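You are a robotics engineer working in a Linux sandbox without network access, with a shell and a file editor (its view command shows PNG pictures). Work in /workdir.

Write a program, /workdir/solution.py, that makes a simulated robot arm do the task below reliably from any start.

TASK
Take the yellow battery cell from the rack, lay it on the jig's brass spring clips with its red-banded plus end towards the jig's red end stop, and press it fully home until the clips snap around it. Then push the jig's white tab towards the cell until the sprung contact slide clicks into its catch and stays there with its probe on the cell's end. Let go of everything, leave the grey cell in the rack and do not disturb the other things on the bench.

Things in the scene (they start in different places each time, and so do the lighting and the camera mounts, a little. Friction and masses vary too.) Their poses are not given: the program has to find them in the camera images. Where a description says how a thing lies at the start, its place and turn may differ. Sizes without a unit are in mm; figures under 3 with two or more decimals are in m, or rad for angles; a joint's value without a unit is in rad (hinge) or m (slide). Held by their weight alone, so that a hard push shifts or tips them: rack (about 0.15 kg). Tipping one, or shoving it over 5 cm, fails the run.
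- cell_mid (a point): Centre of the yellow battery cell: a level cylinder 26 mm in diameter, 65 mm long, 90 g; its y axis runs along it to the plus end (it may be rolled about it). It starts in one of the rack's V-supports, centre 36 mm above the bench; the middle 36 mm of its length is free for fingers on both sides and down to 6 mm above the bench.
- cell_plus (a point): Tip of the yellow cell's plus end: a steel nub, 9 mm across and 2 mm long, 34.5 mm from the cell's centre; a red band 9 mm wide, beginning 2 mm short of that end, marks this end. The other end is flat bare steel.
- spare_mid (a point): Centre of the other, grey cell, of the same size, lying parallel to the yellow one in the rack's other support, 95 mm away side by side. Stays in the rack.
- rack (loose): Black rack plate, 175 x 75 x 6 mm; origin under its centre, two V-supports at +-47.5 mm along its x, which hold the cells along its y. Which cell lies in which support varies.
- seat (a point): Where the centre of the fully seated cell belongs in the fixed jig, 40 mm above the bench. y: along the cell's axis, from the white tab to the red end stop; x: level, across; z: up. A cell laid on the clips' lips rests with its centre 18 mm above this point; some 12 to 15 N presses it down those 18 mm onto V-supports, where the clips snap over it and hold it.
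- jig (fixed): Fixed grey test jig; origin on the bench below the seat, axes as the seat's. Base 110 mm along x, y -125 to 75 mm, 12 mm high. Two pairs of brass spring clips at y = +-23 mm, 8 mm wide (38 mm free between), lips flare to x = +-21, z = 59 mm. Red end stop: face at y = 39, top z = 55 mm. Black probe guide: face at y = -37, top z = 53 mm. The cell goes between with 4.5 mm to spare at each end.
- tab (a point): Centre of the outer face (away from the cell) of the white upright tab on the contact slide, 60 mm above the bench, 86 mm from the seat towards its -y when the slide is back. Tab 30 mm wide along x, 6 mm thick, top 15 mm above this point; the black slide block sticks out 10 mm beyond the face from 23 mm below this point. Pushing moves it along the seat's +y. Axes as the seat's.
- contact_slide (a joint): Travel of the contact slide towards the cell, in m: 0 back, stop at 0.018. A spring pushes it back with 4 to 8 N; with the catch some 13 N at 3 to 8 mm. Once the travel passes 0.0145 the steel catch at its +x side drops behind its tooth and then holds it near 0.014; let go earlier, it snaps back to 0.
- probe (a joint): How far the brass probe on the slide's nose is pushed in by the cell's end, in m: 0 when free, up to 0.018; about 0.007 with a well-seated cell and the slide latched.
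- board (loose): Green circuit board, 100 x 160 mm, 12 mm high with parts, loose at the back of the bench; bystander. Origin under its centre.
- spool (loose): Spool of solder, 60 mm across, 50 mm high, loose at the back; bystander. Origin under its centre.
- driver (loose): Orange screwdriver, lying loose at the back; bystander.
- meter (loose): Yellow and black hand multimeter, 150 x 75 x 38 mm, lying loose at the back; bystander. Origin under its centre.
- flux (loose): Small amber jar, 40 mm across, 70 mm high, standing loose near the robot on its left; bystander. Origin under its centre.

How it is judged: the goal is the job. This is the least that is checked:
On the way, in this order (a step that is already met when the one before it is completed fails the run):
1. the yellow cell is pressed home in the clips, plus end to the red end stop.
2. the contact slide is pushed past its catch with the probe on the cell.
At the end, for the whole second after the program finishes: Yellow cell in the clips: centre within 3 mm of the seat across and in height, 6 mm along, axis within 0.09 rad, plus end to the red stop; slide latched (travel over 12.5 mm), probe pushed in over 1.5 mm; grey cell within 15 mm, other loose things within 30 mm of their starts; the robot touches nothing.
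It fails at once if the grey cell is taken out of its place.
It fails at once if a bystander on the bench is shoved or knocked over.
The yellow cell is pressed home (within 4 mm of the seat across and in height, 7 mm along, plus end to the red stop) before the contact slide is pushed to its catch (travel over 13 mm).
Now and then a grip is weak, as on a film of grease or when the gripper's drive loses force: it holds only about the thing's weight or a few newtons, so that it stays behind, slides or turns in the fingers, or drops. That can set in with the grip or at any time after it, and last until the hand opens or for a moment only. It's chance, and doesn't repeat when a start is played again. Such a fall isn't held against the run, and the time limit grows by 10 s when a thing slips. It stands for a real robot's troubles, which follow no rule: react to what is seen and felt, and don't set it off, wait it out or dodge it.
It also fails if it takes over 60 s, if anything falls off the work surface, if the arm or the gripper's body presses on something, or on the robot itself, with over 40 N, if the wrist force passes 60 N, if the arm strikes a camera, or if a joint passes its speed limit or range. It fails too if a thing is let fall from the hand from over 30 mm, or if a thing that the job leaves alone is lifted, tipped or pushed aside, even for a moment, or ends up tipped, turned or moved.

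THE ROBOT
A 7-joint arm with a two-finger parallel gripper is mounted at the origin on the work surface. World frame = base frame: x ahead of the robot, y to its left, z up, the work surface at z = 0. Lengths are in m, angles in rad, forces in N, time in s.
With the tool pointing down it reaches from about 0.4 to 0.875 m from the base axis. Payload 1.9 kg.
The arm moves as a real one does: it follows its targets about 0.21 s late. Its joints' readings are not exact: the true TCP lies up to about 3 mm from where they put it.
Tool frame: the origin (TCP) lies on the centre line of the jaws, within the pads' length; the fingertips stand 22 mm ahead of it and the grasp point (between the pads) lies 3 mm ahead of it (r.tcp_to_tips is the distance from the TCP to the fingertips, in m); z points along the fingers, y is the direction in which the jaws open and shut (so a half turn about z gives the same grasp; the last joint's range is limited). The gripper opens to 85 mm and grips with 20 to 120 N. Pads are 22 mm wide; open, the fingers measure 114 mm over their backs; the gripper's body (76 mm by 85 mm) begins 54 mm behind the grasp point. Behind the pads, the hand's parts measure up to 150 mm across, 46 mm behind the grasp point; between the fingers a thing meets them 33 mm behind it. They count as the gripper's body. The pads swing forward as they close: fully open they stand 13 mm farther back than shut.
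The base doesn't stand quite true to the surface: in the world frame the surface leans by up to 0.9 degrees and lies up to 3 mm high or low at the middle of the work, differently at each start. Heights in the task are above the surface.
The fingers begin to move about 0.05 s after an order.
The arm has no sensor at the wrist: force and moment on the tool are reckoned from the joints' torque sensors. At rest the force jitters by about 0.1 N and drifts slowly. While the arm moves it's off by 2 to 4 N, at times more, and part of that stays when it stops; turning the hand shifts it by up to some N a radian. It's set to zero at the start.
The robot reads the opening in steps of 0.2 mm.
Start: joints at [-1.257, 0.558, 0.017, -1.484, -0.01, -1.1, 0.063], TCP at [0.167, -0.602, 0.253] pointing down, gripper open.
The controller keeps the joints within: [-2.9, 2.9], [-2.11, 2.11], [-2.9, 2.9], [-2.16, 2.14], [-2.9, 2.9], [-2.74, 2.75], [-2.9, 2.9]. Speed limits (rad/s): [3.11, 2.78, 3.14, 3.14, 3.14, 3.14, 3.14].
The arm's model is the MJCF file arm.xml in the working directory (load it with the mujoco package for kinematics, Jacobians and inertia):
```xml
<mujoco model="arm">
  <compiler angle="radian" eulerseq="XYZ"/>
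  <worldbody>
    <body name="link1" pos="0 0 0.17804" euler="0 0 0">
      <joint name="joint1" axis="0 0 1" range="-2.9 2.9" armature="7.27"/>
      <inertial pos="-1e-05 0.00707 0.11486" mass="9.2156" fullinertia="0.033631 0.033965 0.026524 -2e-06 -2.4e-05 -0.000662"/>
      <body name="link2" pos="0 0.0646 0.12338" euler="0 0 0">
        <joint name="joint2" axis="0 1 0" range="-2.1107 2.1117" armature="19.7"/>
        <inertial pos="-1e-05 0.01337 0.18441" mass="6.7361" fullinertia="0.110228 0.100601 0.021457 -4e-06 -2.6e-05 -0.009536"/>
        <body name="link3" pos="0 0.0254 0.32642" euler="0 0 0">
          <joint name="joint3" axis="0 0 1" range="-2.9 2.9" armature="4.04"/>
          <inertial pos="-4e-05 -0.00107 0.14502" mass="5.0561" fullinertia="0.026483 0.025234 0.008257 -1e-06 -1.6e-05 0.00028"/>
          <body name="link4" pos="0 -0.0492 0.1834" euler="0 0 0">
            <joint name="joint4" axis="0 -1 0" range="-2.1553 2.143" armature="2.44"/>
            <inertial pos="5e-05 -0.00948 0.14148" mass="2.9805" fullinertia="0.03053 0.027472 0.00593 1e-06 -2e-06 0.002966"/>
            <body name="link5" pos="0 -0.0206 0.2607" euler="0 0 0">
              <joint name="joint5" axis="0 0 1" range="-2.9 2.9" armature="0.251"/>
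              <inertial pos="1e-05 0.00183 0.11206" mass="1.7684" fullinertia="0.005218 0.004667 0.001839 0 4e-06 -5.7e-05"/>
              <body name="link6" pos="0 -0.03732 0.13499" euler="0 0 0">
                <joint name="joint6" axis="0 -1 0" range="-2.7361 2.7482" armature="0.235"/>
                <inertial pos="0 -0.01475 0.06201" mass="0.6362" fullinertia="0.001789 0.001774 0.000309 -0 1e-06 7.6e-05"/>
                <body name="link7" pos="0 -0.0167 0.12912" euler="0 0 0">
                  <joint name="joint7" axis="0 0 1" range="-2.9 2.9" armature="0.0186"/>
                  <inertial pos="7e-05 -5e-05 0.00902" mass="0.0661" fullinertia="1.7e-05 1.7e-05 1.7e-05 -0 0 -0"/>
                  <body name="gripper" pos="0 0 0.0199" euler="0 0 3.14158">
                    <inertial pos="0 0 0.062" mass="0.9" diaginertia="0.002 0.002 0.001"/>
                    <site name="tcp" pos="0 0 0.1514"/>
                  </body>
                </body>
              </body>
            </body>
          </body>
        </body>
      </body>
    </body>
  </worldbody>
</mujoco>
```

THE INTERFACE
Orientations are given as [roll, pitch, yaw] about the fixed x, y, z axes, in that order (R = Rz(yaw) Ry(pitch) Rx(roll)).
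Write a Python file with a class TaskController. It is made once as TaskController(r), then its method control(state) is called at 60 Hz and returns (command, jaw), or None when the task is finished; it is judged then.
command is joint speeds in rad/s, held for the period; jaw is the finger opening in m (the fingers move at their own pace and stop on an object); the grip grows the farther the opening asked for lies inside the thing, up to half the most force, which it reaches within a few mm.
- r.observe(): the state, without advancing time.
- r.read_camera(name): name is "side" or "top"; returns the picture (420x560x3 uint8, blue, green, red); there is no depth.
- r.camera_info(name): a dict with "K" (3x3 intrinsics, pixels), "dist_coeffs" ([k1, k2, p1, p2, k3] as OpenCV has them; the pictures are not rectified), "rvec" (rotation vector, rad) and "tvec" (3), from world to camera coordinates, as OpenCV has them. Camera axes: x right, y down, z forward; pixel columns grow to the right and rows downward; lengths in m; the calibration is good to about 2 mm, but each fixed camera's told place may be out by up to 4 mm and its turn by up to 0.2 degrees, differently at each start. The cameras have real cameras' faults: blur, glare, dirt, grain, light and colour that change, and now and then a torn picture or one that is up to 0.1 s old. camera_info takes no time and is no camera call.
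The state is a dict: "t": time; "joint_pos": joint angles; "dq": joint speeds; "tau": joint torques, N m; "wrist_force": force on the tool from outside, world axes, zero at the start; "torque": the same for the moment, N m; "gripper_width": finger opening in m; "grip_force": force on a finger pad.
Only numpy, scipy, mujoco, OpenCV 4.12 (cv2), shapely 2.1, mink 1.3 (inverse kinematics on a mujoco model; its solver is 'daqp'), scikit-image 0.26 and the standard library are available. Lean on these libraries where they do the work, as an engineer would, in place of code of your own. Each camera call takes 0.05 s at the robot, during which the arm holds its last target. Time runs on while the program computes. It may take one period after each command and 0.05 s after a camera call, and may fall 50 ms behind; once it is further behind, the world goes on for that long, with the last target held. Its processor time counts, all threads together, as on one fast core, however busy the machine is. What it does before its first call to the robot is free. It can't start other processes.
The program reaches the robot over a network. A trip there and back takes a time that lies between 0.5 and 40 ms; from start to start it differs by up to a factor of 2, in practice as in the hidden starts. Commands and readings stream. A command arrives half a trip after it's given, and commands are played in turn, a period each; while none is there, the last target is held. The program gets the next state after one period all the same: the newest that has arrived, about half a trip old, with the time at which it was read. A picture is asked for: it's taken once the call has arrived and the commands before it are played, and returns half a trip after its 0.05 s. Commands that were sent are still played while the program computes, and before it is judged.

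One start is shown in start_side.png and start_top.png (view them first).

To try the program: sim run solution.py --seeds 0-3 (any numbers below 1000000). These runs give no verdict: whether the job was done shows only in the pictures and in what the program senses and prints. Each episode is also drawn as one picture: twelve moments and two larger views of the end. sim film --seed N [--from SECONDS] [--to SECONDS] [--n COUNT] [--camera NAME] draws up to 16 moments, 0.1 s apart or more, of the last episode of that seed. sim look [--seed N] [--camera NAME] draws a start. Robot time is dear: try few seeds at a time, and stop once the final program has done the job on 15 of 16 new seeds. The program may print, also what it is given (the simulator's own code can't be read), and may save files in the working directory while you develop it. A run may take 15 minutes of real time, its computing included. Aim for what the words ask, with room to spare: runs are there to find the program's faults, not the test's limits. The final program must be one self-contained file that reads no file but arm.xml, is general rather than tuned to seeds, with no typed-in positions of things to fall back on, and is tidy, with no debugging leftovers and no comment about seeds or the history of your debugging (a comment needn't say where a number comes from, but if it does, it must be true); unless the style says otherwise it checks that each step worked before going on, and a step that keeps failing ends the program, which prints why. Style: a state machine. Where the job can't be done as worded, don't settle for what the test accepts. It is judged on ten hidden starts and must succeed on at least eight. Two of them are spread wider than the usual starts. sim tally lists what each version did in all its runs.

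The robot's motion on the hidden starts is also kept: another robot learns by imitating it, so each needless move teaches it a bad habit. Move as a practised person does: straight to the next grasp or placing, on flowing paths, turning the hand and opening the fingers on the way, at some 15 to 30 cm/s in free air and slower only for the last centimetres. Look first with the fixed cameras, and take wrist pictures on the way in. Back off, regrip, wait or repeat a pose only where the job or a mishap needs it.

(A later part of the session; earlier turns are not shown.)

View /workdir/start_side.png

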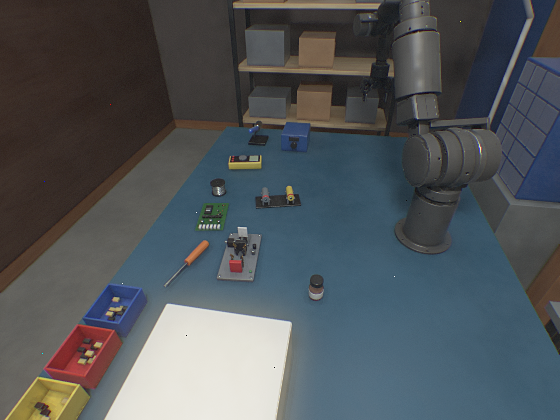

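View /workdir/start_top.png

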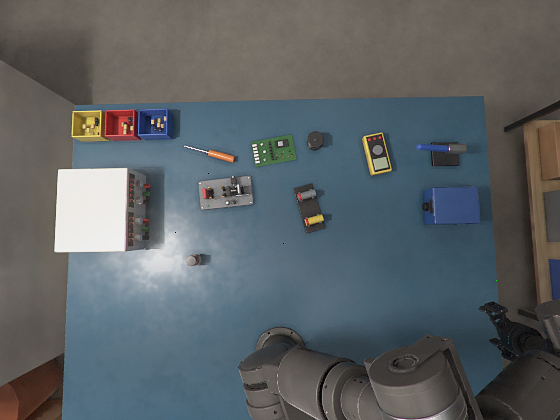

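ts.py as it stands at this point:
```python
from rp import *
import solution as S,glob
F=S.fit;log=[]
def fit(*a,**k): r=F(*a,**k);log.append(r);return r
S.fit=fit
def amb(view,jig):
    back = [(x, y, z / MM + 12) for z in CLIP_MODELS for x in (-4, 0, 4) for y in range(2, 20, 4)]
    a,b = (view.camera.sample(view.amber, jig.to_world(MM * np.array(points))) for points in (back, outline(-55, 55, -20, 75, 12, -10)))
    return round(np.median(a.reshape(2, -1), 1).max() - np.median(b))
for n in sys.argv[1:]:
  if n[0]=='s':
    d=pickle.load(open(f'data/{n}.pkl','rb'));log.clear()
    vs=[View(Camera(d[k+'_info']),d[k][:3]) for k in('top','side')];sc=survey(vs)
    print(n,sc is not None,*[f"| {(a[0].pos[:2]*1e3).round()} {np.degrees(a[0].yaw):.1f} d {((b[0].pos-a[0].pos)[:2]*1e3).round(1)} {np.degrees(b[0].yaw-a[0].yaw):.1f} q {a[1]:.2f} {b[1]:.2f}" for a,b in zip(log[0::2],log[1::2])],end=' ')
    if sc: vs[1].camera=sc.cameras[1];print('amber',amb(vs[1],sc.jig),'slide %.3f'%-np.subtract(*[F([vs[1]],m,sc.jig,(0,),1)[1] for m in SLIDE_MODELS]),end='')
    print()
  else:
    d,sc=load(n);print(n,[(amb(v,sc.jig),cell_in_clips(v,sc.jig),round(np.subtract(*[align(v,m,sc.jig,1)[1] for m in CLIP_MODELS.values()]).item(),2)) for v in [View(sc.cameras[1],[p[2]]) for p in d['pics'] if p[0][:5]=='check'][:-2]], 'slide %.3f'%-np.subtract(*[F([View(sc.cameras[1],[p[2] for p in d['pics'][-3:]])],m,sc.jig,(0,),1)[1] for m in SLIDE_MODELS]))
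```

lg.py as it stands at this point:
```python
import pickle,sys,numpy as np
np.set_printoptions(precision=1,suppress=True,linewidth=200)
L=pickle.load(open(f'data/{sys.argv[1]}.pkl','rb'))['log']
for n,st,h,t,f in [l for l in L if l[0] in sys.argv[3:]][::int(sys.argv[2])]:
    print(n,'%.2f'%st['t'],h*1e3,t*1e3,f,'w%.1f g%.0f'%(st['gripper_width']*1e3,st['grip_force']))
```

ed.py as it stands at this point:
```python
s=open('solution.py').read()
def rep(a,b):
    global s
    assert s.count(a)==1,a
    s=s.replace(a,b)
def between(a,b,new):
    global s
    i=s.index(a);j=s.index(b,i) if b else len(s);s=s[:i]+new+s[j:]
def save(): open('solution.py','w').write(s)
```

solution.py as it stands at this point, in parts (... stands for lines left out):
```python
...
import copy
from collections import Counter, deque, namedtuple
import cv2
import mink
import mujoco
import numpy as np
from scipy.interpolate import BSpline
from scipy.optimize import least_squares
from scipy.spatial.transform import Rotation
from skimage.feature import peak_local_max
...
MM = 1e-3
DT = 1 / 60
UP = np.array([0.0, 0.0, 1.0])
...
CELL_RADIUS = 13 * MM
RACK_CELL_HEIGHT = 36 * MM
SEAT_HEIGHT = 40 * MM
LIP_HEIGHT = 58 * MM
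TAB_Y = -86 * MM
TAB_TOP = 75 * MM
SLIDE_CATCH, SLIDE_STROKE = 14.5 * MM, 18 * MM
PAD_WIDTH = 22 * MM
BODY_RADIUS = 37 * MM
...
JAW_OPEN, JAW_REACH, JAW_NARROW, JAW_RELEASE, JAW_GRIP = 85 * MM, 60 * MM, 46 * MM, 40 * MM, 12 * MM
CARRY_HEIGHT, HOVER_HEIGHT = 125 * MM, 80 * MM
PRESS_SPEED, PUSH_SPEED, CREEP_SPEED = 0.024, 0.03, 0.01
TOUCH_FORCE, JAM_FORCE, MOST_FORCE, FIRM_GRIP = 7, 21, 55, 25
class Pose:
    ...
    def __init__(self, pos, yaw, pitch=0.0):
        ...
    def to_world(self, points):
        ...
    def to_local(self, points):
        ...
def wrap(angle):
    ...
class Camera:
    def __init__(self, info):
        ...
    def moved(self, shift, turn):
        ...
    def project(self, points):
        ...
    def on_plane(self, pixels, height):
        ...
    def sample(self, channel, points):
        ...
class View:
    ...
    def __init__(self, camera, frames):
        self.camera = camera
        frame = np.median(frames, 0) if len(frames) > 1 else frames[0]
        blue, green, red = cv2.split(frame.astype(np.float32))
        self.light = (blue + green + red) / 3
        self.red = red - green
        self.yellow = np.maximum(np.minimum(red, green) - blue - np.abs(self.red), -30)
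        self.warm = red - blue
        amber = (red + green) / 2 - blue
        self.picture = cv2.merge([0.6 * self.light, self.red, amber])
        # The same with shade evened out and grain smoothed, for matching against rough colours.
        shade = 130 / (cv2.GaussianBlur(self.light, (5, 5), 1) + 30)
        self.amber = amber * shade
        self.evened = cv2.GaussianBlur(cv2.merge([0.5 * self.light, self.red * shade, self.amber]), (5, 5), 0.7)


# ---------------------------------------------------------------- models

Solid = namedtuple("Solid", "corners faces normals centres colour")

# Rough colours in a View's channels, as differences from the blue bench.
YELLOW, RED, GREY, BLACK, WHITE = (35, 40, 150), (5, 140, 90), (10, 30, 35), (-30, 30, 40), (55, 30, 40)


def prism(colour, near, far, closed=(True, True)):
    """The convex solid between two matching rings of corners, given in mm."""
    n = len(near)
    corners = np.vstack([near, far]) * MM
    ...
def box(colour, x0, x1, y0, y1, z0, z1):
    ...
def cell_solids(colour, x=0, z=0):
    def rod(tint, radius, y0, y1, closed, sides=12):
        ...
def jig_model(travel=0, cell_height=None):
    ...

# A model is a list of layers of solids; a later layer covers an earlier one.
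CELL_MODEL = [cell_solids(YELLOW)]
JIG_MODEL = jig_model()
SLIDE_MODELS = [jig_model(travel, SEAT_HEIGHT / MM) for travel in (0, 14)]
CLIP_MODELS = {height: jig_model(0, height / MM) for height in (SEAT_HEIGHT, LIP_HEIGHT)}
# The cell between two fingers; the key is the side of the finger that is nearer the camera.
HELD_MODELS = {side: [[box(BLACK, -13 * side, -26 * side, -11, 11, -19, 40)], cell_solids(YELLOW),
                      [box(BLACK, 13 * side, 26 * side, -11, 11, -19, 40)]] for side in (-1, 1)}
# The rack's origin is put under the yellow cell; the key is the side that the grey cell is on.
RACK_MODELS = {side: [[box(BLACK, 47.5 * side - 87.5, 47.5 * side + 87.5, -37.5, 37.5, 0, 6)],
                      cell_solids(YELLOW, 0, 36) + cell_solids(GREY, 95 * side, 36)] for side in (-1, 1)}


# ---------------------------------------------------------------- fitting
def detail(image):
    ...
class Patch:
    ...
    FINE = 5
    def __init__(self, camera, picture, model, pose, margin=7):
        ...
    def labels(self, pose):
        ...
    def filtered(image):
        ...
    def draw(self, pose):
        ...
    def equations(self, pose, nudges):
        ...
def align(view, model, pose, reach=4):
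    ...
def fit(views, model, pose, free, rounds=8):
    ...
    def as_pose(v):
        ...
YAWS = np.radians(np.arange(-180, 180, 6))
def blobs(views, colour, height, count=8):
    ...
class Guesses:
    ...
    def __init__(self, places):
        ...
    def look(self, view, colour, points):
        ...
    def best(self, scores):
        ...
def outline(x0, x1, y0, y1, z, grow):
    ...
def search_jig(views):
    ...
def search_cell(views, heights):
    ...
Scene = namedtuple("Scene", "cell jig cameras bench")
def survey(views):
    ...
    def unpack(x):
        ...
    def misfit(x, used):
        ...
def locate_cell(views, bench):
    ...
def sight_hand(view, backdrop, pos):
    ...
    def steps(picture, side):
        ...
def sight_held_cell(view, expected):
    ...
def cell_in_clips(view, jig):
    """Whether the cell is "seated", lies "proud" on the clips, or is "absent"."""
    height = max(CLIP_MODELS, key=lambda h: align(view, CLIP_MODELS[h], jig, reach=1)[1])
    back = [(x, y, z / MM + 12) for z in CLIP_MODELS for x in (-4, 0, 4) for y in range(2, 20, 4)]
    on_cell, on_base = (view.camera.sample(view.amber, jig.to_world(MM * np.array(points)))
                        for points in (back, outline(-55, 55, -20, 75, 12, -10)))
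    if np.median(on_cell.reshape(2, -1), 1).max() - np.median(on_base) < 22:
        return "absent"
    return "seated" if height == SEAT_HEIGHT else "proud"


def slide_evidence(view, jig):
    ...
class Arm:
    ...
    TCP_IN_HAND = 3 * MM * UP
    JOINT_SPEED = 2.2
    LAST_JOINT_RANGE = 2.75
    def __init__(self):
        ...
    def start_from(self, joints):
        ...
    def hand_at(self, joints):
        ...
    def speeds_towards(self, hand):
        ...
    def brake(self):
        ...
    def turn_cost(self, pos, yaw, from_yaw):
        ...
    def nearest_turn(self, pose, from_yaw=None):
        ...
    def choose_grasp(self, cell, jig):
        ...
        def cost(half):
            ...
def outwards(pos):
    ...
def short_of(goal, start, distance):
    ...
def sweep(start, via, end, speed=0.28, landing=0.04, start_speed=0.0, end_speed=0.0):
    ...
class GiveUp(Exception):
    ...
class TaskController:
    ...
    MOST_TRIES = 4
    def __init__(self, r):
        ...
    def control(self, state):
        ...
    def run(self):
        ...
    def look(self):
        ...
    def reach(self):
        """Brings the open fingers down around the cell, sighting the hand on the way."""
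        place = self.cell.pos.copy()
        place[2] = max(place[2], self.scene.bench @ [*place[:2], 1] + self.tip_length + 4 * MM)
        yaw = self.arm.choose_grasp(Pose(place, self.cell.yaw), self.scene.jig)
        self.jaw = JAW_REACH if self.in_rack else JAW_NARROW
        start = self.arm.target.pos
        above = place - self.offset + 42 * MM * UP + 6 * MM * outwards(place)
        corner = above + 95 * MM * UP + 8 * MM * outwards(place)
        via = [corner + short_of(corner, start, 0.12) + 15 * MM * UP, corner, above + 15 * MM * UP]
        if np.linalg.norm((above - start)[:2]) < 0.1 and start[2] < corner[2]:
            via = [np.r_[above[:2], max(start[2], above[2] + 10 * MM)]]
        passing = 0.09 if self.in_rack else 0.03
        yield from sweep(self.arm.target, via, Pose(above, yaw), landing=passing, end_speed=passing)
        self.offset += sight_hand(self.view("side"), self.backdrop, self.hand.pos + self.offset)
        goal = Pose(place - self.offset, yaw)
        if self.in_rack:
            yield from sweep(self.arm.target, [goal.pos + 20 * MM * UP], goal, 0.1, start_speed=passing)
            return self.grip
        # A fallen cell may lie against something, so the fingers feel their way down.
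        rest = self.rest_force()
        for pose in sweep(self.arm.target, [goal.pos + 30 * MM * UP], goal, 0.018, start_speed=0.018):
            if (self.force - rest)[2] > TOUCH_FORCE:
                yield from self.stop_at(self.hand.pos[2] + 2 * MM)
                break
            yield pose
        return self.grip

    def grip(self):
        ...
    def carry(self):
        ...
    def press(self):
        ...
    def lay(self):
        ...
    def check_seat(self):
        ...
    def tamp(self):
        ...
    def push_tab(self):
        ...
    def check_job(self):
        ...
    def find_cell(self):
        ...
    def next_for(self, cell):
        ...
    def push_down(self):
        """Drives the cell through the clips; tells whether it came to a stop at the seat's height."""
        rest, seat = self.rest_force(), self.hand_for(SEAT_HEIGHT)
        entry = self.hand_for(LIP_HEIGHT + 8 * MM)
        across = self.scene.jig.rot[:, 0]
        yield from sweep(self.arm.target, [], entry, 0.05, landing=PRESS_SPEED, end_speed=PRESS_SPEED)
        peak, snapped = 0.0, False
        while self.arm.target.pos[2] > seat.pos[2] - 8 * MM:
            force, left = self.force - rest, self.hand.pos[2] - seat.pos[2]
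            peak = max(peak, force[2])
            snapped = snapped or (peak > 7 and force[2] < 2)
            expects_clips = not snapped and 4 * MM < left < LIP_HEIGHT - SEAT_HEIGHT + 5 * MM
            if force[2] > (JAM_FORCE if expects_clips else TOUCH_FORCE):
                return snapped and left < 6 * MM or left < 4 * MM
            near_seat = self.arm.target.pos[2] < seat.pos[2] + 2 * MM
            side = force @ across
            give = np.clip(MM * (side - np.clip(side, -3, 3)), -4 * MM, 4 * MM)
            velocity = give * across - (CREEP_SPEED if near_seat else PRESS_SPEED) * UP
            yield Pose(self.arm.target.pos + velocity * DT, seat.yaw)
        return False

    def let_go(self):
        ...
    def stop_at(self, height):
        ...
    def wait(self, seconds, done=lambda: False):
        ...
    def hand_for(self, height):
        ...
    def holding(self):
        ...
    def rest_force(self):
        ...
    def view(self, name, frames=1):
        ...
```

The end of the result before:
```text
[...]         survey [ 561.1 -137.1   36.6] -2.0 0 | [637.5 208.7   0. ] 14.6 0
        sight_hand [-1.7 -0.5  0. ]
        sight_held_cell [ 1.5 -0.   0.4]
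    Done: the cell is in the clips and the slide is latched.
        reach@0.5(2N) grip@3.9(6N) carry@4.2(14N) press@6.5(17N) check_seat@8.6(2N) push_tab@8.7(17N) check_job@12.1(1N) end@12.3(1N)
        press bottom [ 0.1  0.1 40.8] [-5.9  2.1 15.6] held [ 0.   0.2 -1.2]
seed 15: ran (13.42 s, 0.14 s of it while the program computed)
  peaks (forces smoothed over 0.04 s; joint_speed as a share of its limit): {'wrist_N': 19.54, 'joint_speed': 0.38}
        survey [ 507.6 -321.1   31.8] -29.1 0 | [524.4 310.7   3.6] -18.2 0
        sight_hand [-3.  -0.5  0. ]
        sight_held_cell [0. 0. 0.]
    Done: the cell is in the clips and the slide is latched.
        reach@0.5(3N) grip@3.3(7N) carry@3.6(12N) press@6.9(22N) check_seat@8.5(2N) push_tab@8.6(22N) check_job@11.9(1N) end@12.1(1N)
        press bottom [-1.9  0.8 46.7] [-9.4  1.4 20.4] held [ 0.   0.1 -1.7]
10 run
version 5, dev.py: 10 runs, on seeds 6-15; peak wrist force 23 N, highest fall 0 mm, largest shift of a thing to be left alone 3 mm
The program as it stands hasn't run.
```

```bash
cd /workdir; python ts.py b{6..15}; python rp.py b8 b11 b12 b14 b15 b9 | grep -v check; python lg.py b8 3 reach | tail -22; python lg.py b8 3 grip;  python lg.py b8 2 carry | head -14; python lg.py b15 3 press | tail -22
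```

View /workdir/pics/a.png

```text
b6 [(61, 'seated', 0.13), (71, 'seated', 0.2)] slide 0.059
b7 [(67, 'seated', 0.11), (66, 'seated', 0.18)] slide 0.063
b8 [(65, 'seated', 0.12), (41, 'seated', 0.1)] slide 0.031
b9 [(67, 'seated', 0.14), (72, 'seated', 0.16)] slide 0.065
b10 [(65, 'seated', 0.15), (68, 'seated', 0.25)] slide 0.068
b11 [(61, 'seated', 0.11), (28, 'seated', 0.15)] slide 0.037
b12 [(48, 'seated', 0.06), (51, 'seated', 0.11)] slide 0.016
b13 [(71, 'seated', 0.11), (74, 'seated', 0.22)] slide 0.078
b14 [(59, 'seated', 0.07), (55, 'seated', 0.09)] slide 0.027
b15 [(57, 'seated', 0.09), (55, 'seated', 0.09)] slide 0.012
b8 reach hand [-3.86 -1.06  0.  ]
b8 carry hand [ 0.25  0.03 -0.  ]
b8 carry 0.54 [ 0.26  0.28 -0.84]
b11 reach hand [-0.74 -0.1   0.  ]
b11 carry hand [-0.74 -0.13  0.  ]
b11 carry 0.52 [ 0.62 -0.01  0.29]
b12 reach hand [ 1.23  0.22 -0.  ]
b12 carry hand [ 1.46  0.34 -0.  ]
b12 carry 0.35 [ 0.72  0.36 -1.1 ]
b14 reach hand [-1.69 -0.46  0.  ]
b14 carry hand [-0.44 -0.23  0.  ]
b14 carry 0.5 [-0.06  0.17 -0.75]
b15 reach hand [-2.96 -0.52  0.  ]
b15 carry hand [-1.16 -0.47  0.  ]
b15 carry 0.32 [0. 0. 0.]
b9 reach hand [ 2.95  0.53 -0.  ]
b9 carry hand [ 1.85  0.77 -0.  ]
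b9 carry 0.72 [ 2.06  0.32 -1.1 ]
reach 2.79 [  46.2 -578.8  185.6] [  97.4 -548.   170.2] [ 0.8  0.1 -0.3] w60.0 g0
reach 2.84 [  57.8 -571.3  183.5] [ 104.2 -543.1  164.2] [-0.4  0.1 -0.2] w60.0 g0
reach 2.89 [  69.1 -563.9  180.7] [ 108.9 -539.4  157.3] [1.3 0.7 0.4] w60.0 g0
reach 2.94 [  79.2 -556.8  177. ] [ 111.8 -536.8  149.4] [0.9 0.1 0.8] w60.0 g0
reach 2.99 [  87.4 -550.2  172.3] [ 112.9 -535.1  140.3] [1.1 0.2 0.2] w60.0 g0
reach 3.04 [  94.1 -544.6  166.6] [ 112.3 -534.4  129.6] [0.6 1.4 0.7] w60.0 g0
reach 3.09 [ 100.5 -540.7  159.7] [ 111.3 -533.9  117.1] [1.  0.8 0.2] w60.0 g0
reach 3.14 [ 105.2 -537.9  151.5] [ 110.4 -533.5  106.1] [0.8 1.7 0.5] w60.0 g0
reach 3.19 [ 109.  -536.2  142.5] [ 109.8 -533.2   97.1] [-0.4  1.3  0.3] w60.0 g0
reach 3.24 [ 112.9 -535.7  133.8] [ 109.4 -533.    89.7] [ 1.1  0.4 -0.2] w60.0 g0
reach 3.29 [ 115.3 -535.3  124.6] [ 109.2 -532.9   83.6] [ 1.3  1.  -0.4] w60.0 g0
reach 3.34 [ 115.5 -534.4  115. ] [ 109.1 -532.9   78.8] [0.6 1.2 0.6] w60.0 g0
reach 3.44 [ 110.7 -533.2   98.1] [ 104.8 -532.5   73.9] [ 0.6  1.6 -0.3] w60.0 g0
reach 3.49 [ 109.8 -532.6   91.6] [ 104.5 -532.    68.9] [1.1 0.  0.5] w60.0 g0
reach 3.54 [ 109.  -532.3   86.2] [ 104.3 -531.5   63.9] [ 0.3  0.7 -0.5] w60.0 g0
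reach 3.59 [ 108.  -532.7   81.5] [ 104.1 -531.1   58.9] [ 0.9 -0.1 -0.4] w60.0 g0
reach 3.64 [ 107.3 -532.8   76.9] [ 104.  -530.8   54. ] [0.6 1.2 0.1] w60.0 g0
reach 3.69 [ 106.7 -532.6   72.2] [ 103.8 -530.5   49.1] [1.5 1.6 0. ] w60.0 g0
reach 3.74 [ 106.2 -532.2   67.2] [ 103.8 -530.4   45.1] [ 1.1  0.7 -0.1] w60.0 g0
reach 3.79 [ 105.7 -531.7   62. ] [ 103.7 -530.3   41.7] [1.2 1.2 0.6] w60.0 g0
reach 3.84 [ 105.3 -531.3   56.9] [ 103.7 -530.3   39. ] [0.9 0.2 0.6] w60.0 g0
reach 3.89 [ 104.8 -530.9   52.1] [ 103.7 -530.3   37. ] [-0.2  2.2  0.3] w60.0 g0
grip 3.94 [ 104.4 -530.7   47.8] [ 103.7 -530.3   36.8] [1.3 1.  0.2] w60.0 g0
grip 3.99 [ 104.2 -530.5   44.1] [ 103.7 -530.3   36.8] [ 0.5 -0.9  0.4] w60.0 g0
grip 4.04 [ 103.9 -530.4   41.3] [ 103.7 -530.3   36.8] [-0.   0.5 -0.9] w56.4 g0
grip 4.09 [ 103.8 -530.3   39.4] [ 103.7 -530.3   36.8] [-0.1  1.  -0. ] w49.3 g0
grip 4.14 [ 103.8 -530.3   38.3] [ 103.7 -530.3   36.8] [ 0.3  0.8 -0.5] w41.9 g0
grip 4.19 [ 103.9 -530.4   37.8] [ 103.7 -530.3   36.8] [ 0.4  1.2 -0.6] w34.3 g0
grip 4.24 [ 103.9 -530.5   37.6] [ 103.7 -530.3   36.8] [ 0.8  0.9 -0.2] w26.7 g0
carry 4.26 [ 103.9 -530.5   37.7] [ 103.7 -530.3   37.2] [-0.6  3.1 11.2] w24.6 g45
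carry 4.29 [ 104.  -530.6   37.7] [ 103.7 -530.3   38.2] [ 0.4  3.4 11.7] w24.3 g59
carry 4.33 [ 104.  -530.6   37.7] [ 103.7 -530.2   39.9] [0.2 2.8 9.6] w24.3 g58
carry 4.36 [ 104.  -530.6   37.7] [ 103.6 -530.    42.9] [0.4 2.9 9.8] w24.3 g58
carry 4.39 [ 104.  -530.6   37.7] [ 103.6 -529.5   46.8] [0.4 3.  9.9] w24.3 g58
carry 4.42 [ 104.  -530.6   37.7] [ 103.4 -528.5   51.7] [0.3 3.  9.9] w24.3 g58
carry 4.46 [ 104.  -530.6   37.7] [ 103.1 -526.8   57.5] [0.3 3.  9.9] w24.3 g58
carry 4.49 [ 104.  -530.6   37.8] [ 102.6 -524.    63.9] [0.4 1.8 1.6] w24.2 g59
carry 4.53 [ 103.9 -530.3   38.6] [ 101.9 -520.1   70.4] [ 0.9  0.8 -2. ] w24.2 g59
carry 4.56 [ 103.3 -529.7   40.4] [ 101.  -515.2   76.7] [ 0.2  0.9 -1.9] w24.2 g59
carry 4.59 [ 102.5 -528.6   43.3] [  99.9 -509.2   82.7] [ 0.1  0.2 -2.6] w24.2 g59
carry 4.62 [ 101.8 -527.1   47.4] [  98.7 -502.1   88.5] [ 0.4 -0.2 -2.2] w24.2 g59
carry 4.66 [ 101.3 -525.1   52.5] [  97.3 -494.3   93.5] [ 1.1 -0.1 -2.1] w24.2 g59
carry 4.69 [ 101.  -522.4   58.5] [  95.8 -486.3   97.9] [ 1.1  0.4 -1.7] w24.2 g59
press 7.43 [ 0.9  0.7 70.8] [ 0.  -0.1 64.1] [-0.3 -0.2 -0. ] w23.9 g61
press 7.48 [ 0.7  0.5 69.3] [ 0.  -0.1 62.9] [-0.4 -0.7  1.3] w23.9 g61
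press 7.53 [ 0.4  0.4 68. ] [ 0.  -0.1 61.7] [-2.6 -0.5  3.9] w23.9 g61
press 7.58 [ 0.2  0.3 66.8] [-0.  -0.1 60.5] [-3.6 -0.4  5.2] w23.9 g61
press 7.63 [-0.1  0.3 65.6] [-0.1 -0.1 59.3] [-5.3  0.1  6. ] w23.9 g62
press 7.68 [-0.4  0.2 64.4] [-0.3 -0.1 58.1] [-8.2 -0.4  7.4] w23.9 g62
press 7.73 [-0.7  0.1 63.2] [-0.5 -0.1 56.9] [-10.5  -0.9   7.9] w23.9 g62
press 7.78 [-0.9  0.  62. ] [-0.7 -0.1 55.7] [-9.5 -1.3  9.2] w23.9 g62
press 7.83 [-1.   0.1 60.9] [-0.9 -0.1 54.5] [-8.8 -1.2 11.4] w23.9 g62
press 7.88 [-1.1  0.3 59.7] [-1.1 -0.1 53.3] [-8.2 -0.3  9.7] w23.9 g62
press 7.93 [-1.2  0.4 58.5] [-1.3 -0.1 52.1] [-7.8 -2.4  7.6] w23.9 g62
press 7.98 [-1.3  0.5 57.3] [-1.5 -0.1 50.9] [-7.1 -0.3  5.9] w23.9 g62
press 8.03 [-1.4  0.6 56. ] [-1.7 -0.1 49.7] [-6.4 -0.8  3.9] w23.9 g61
press 8.08 [-1.5  0.6 54.7] [-1.8 -0.1 48.5] [-4.4 -0.5  1.9] w23.9 g61
press 8.13 [-1.6  0.6 53.4] [-1.9 -0.1 47.3] [-3.1 -0.1  1.1] w23.9 g61
press 8.18 [-1.7  0.7 52. ] [-1.9 -0.1 46.1] [-2.5 -0.4  0.1] w23.9 g61
press 8.23 [-1.7  0.7 50.7] [-1.9 -0.1 44.9] [-2.2 -0.  -1.7] w23.9 g61
press 8.28 [-1.8  0.7 49.5] [-1.9 -0.1 43.7] [-1.9  0.2 -1.9] w23.9 g61
press 8.33 [-1.8  0.7 48.3] [-1.9 -0.1 42.9] [-2.9 -0.   0.7] w23.9 g61
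press 8.38 [-1.9  0.7 47.3] [-1.9 -0.1 44.2] [-7.2  1.3 10.6] w23.9 g62
press 8.43 [-1.9  0.8 46.7] [-1.9 -0.1 47.3] [-9.4  1.4 20.4] w23.9 g63
press 8.48 [-1.5  1.1 46. ] [-1.9 -0.1 47.3] [ 1.4 -0.7  1.2] w29.9 g0
```

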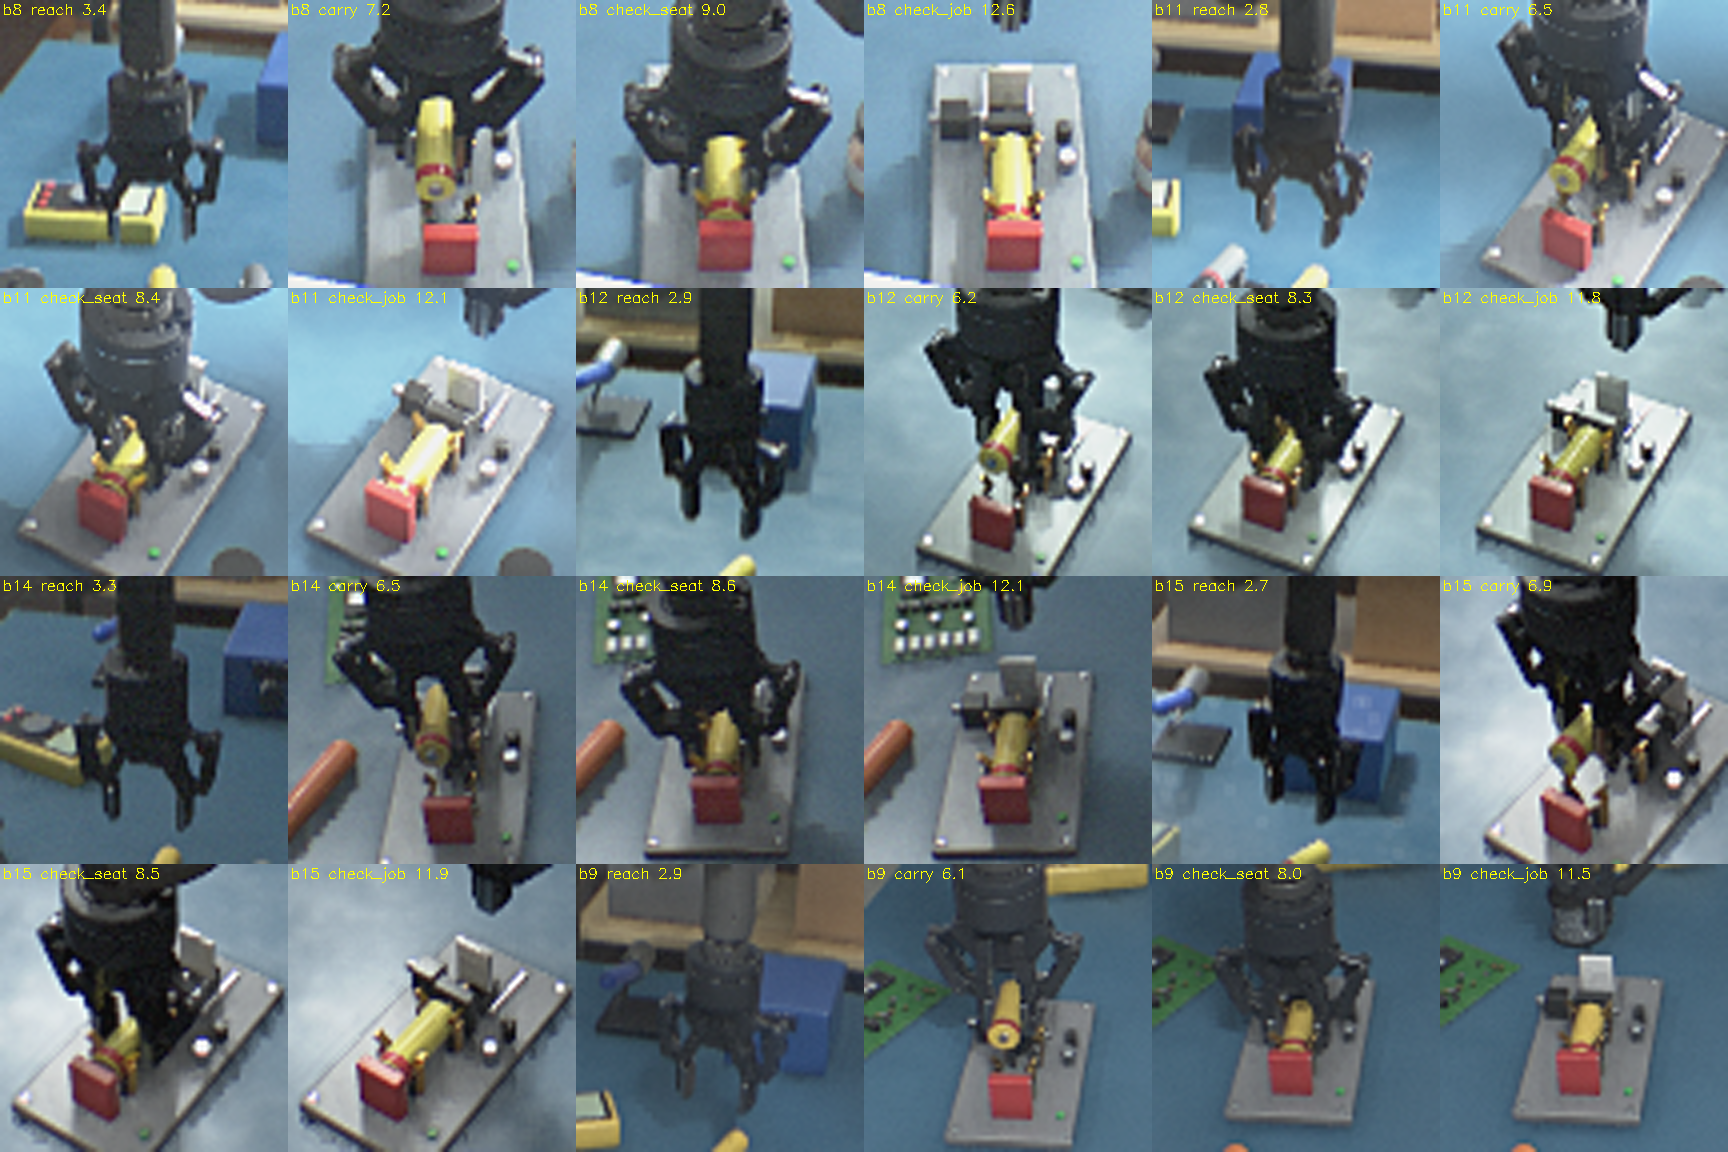

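```bash
cd /workdir; python - <<'E'
from ed import *
rep("cv2.merge([0.5 * self.light, self.red * shade","cv2.merge([0.15 * self.light, self.red * shade")
rep("(35, 40, 150), (5, 140, 90), (10, 30, 35), (-30, 30, 40), (55, 30, 40)","(10, 40, 130), (0, 140, 90), (3, 30, 35), (-8, 30, 40), (15, 30, 40)")
rep("in a View's channels, as","in a View's evened channels, as")
rep("above = place - self.offset + 42 * MM * UP + 6 * MM","above = place - self.offset + 34 * MM * UP + 5 * MM")
rep("corner = above + 95 * MM","corner = above + 100 * MM")
rep("corner, above + 15 * MM * UP]","corner, above + 25 * MM * UP]")
rep("passing = 0.09 if","passing = 0.065 if")
rep("[goal.pos + 30 * MM * UP], goal, 0.018","[goal.pos + 26 * MM * UP], goal, 0.018")
rep("np.median(on_base) < 22","np.median(on_base) < 19")
rep("return snapped and left < 6 * MM or left < 4 * MM","return left < (8 if snapped else 5) * MM")
rep("[box(BLACK, -13 * side, -26 * side, -11, 11, -19, 40)], cell_solids(YELLOW),\n                      [box(BLACK, 13 * side, 26 * side, -11, 11, -19, 40)]] for","cell_solids(YELLOW), [box((-8, 10, 10), 13 * side, 26 * side, -11, 11, -19, 30)]] for")
save()
E
python ts.py s{0..15} b{2..15}; python rp.py b{2..15} | grep 'carry 0'
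```

```text
s0 True | [528. -93.] 38.1 d [-6.2  0.5] 0.2 q 0.85 0.86 | [510. 157.] -19.4 d [-6.2 -2.2] -0.0 q 0.56 0.50 amber 2 slide -0.098
s1 True | [503. -95.] -13.7 d [ 1.7 -4.4] 0.6 q 0.86 0.84 | [530. 229.] 17.9 d [ 3.  -3.7] 0.0 q 0.54 0.56 amber 3 slide -0.086
s2 True | [ 543. -187.] -18.3 d [0.5 8.8] 0.0 q 0.70 0.82 | [527. 229.] -16.3 d [0.5 3.2] -0.0 q 0.34 0.49 amber 2 slide -0.112
s3 True | [ 587. -268.] -5.5 d [-1.3  0.9] -0.7 q 0.87 0.82 | [533.  63.] 3.7 d [-1.1  2.7] -0.4 q 0.57 0.61 amber 2 slide -0.121
s4 True | [ 601. -219.] -2.4 d [3.9 4.8] 0.9 q 0.87 0.56 | [566. 103.] -17.0 d [2.8 4.3] 0.3 q 0.53 0.29 amber -5 slide -0.020
s5 True | [ 386. -247.] -12.4 d [1.4 5.7] -0.0 q 0.80 0.83 | [514. 129.] -8.8 d [ 0.  -0.8] 0.1 q 0.53 0.52 amber 4 slide -0.087
s6 True | [635. -86.] -6.5 d [ 2.1 -0.6] 0.0 q 0.63 0.69 | [622. 113.] -4.9 d [4.3 0.9] -0.4 q 0.45 0.53 amber 3 slide -0.109
s7 True | [ 497. -211.] -16.1 d [3.  2.2] -0.3 q 0.89 0.84 | [617. 141.] -10.9 d [ 4.3 -1.3] -0.2 q 0.52 0.51 amber 0 slide -0.077
s8 True | [ 606. -153.] 15.6 d [-2.1 -3.4] 0.4 q 0.85 0.85 | [400. 346.] 11.4 d [-2.9 -1.3] 0.0 q 0.53 0.33 amber -2 slide -0.046
s9 True | [ 535. -274.] -13.7 d [-3. 13.] 0.5 q 0.51 0.85 | [681.  53.] 10.9 d [-7.2 14.6] 0.8 q 0.34 0.56 amber -3 slide -0.085
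s10 True | [ 503. -340.] -10.3 d [-0.3  8.9] 0.6 q 0.87 0.89 | [548. 164.] -14.4 d [-1.1  5.5] 0.3 q 0.46 0.49 amber 0 slide -0.104
s11 True | [ 445. -229.] -15.5 d [7.5 2.7] -0.5 q 0.74 0.80 | [408. 264.] -18.9 d [6.5 5.2] 0.0 q 0.41 0.37 amber 3 slide -0.040
s12 True | [ 485. -226.] -22.0 d [ 3.8 -5. ] 0.6 q 0.83 0.63 | [456. 155.] -12.8 d [ 1.5 -1.1] 0.4 q 0.49 0.36 amber 7 slide -0.021
s13 True | [ 476. -246.] -20.3 d [-4.  -0.5] 0.8 q 0.67 0.88 | [525. 119.] -9.7 d [-4.9 -1.4] 0.3 q 0.36 0.56 amber 10 slide -0.099
s14 True | [ 560. -137.] -1.9 d [ 3.6 -3.6] -0.2 q 0.86 0.85 | [636. 209.] 14.6 d [ 3.2 -1.9] -0.0 q 0.51 0.34 amber -4 slide -0.033
s15 True | [ 509. -320.] -29.0 d [-4.3 10.3] -0.1 q 0.72 0.79 | [525. 312.] -18.0 d [-1.6 -1.8] -0.6 q 0.56 0.22 amber 1 slide -0.013
b2 [(72, 'seated', 0.17), (71, 'seated', 0.23)] slide 0.075
b3 [(72, 'seated', 0.11), (71, 'seated', 0.15)] slide 0.063
b4 [(53, 'proud', -0.09), (65, 'proud', -0.08), (63, 'seated', 0.17), (64, 'seated', 0.19)] slide 0.047
b5 [(70, 'seated', 0.14), (65, 'seated', 0.23)] slide 0.066
b6 [(61, 'seated', 0.14), (71, 'seated', 0.19)] slide 0.059
b7 [(67, 'seated', 0.13), (66, 'seated', 0.17)] slide 0.063
b8 [(64, 'seated', 0.13), (41, 'seated', 0.1)] slide 0.031
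b9 [(67, 'seated', 0.14), (72, 'seated', 0.15)] slide 0.065
b10 [(66, 'seated', 0.17), (68, 'seated', 0.27)] slide 0.067
b11 [(61, 'seated', 0.14), (28, 'seated', 0.16)] slide 0.037
b12 [(48, 'seated', 0.11), (51, 'seated', 0.17)] slide 0.016
b13 [(71, 'seated', 0.11), (73, 'seated', 0.2)] slide 0.080
b14 [(59, 'seated', 0.07), (55, 'seated', 0.1)] slide 0.027
b15 [(57, 'seated', 0.15), (55, 'seated', 0.11)] slide 0.012
b2 carry 0.67 [ 6.23  1.36 -0.84]
b3 carry 0.75 [ 0.84  0.5  -2.27]
b4 carry 0.35 [0. 0. 0.]
b4 carry 0.41 [-0.44  0.5  -2.17]
b5 carry 0.72 [-0.09  0.1  -0.44]
b6 carry 0.59 [ 0.09  0.13 -0.52]
b7 carry 0.57 [ 1.11  0.54 -1.25]
b8 carry 0.71 [ 0.2   0.26 -0.79]
b9 carry 0.81 [ 2.09  0.32 -1.09]
b10 carry 0.68 [ 0.53  0.21 -0.46]
b11 carry 0.56 [0.67 0.02 0.23]
b12 carry 0.5 [ 0.79  0.4  -1.22]
b13 carry 0.74 [ 0.57  0.34 -1.09]
b14 carry 0.61 [ 0.23  0.22 -0.89]
b15 carry 0.42 [-2.9   0.15 -2.02]
```

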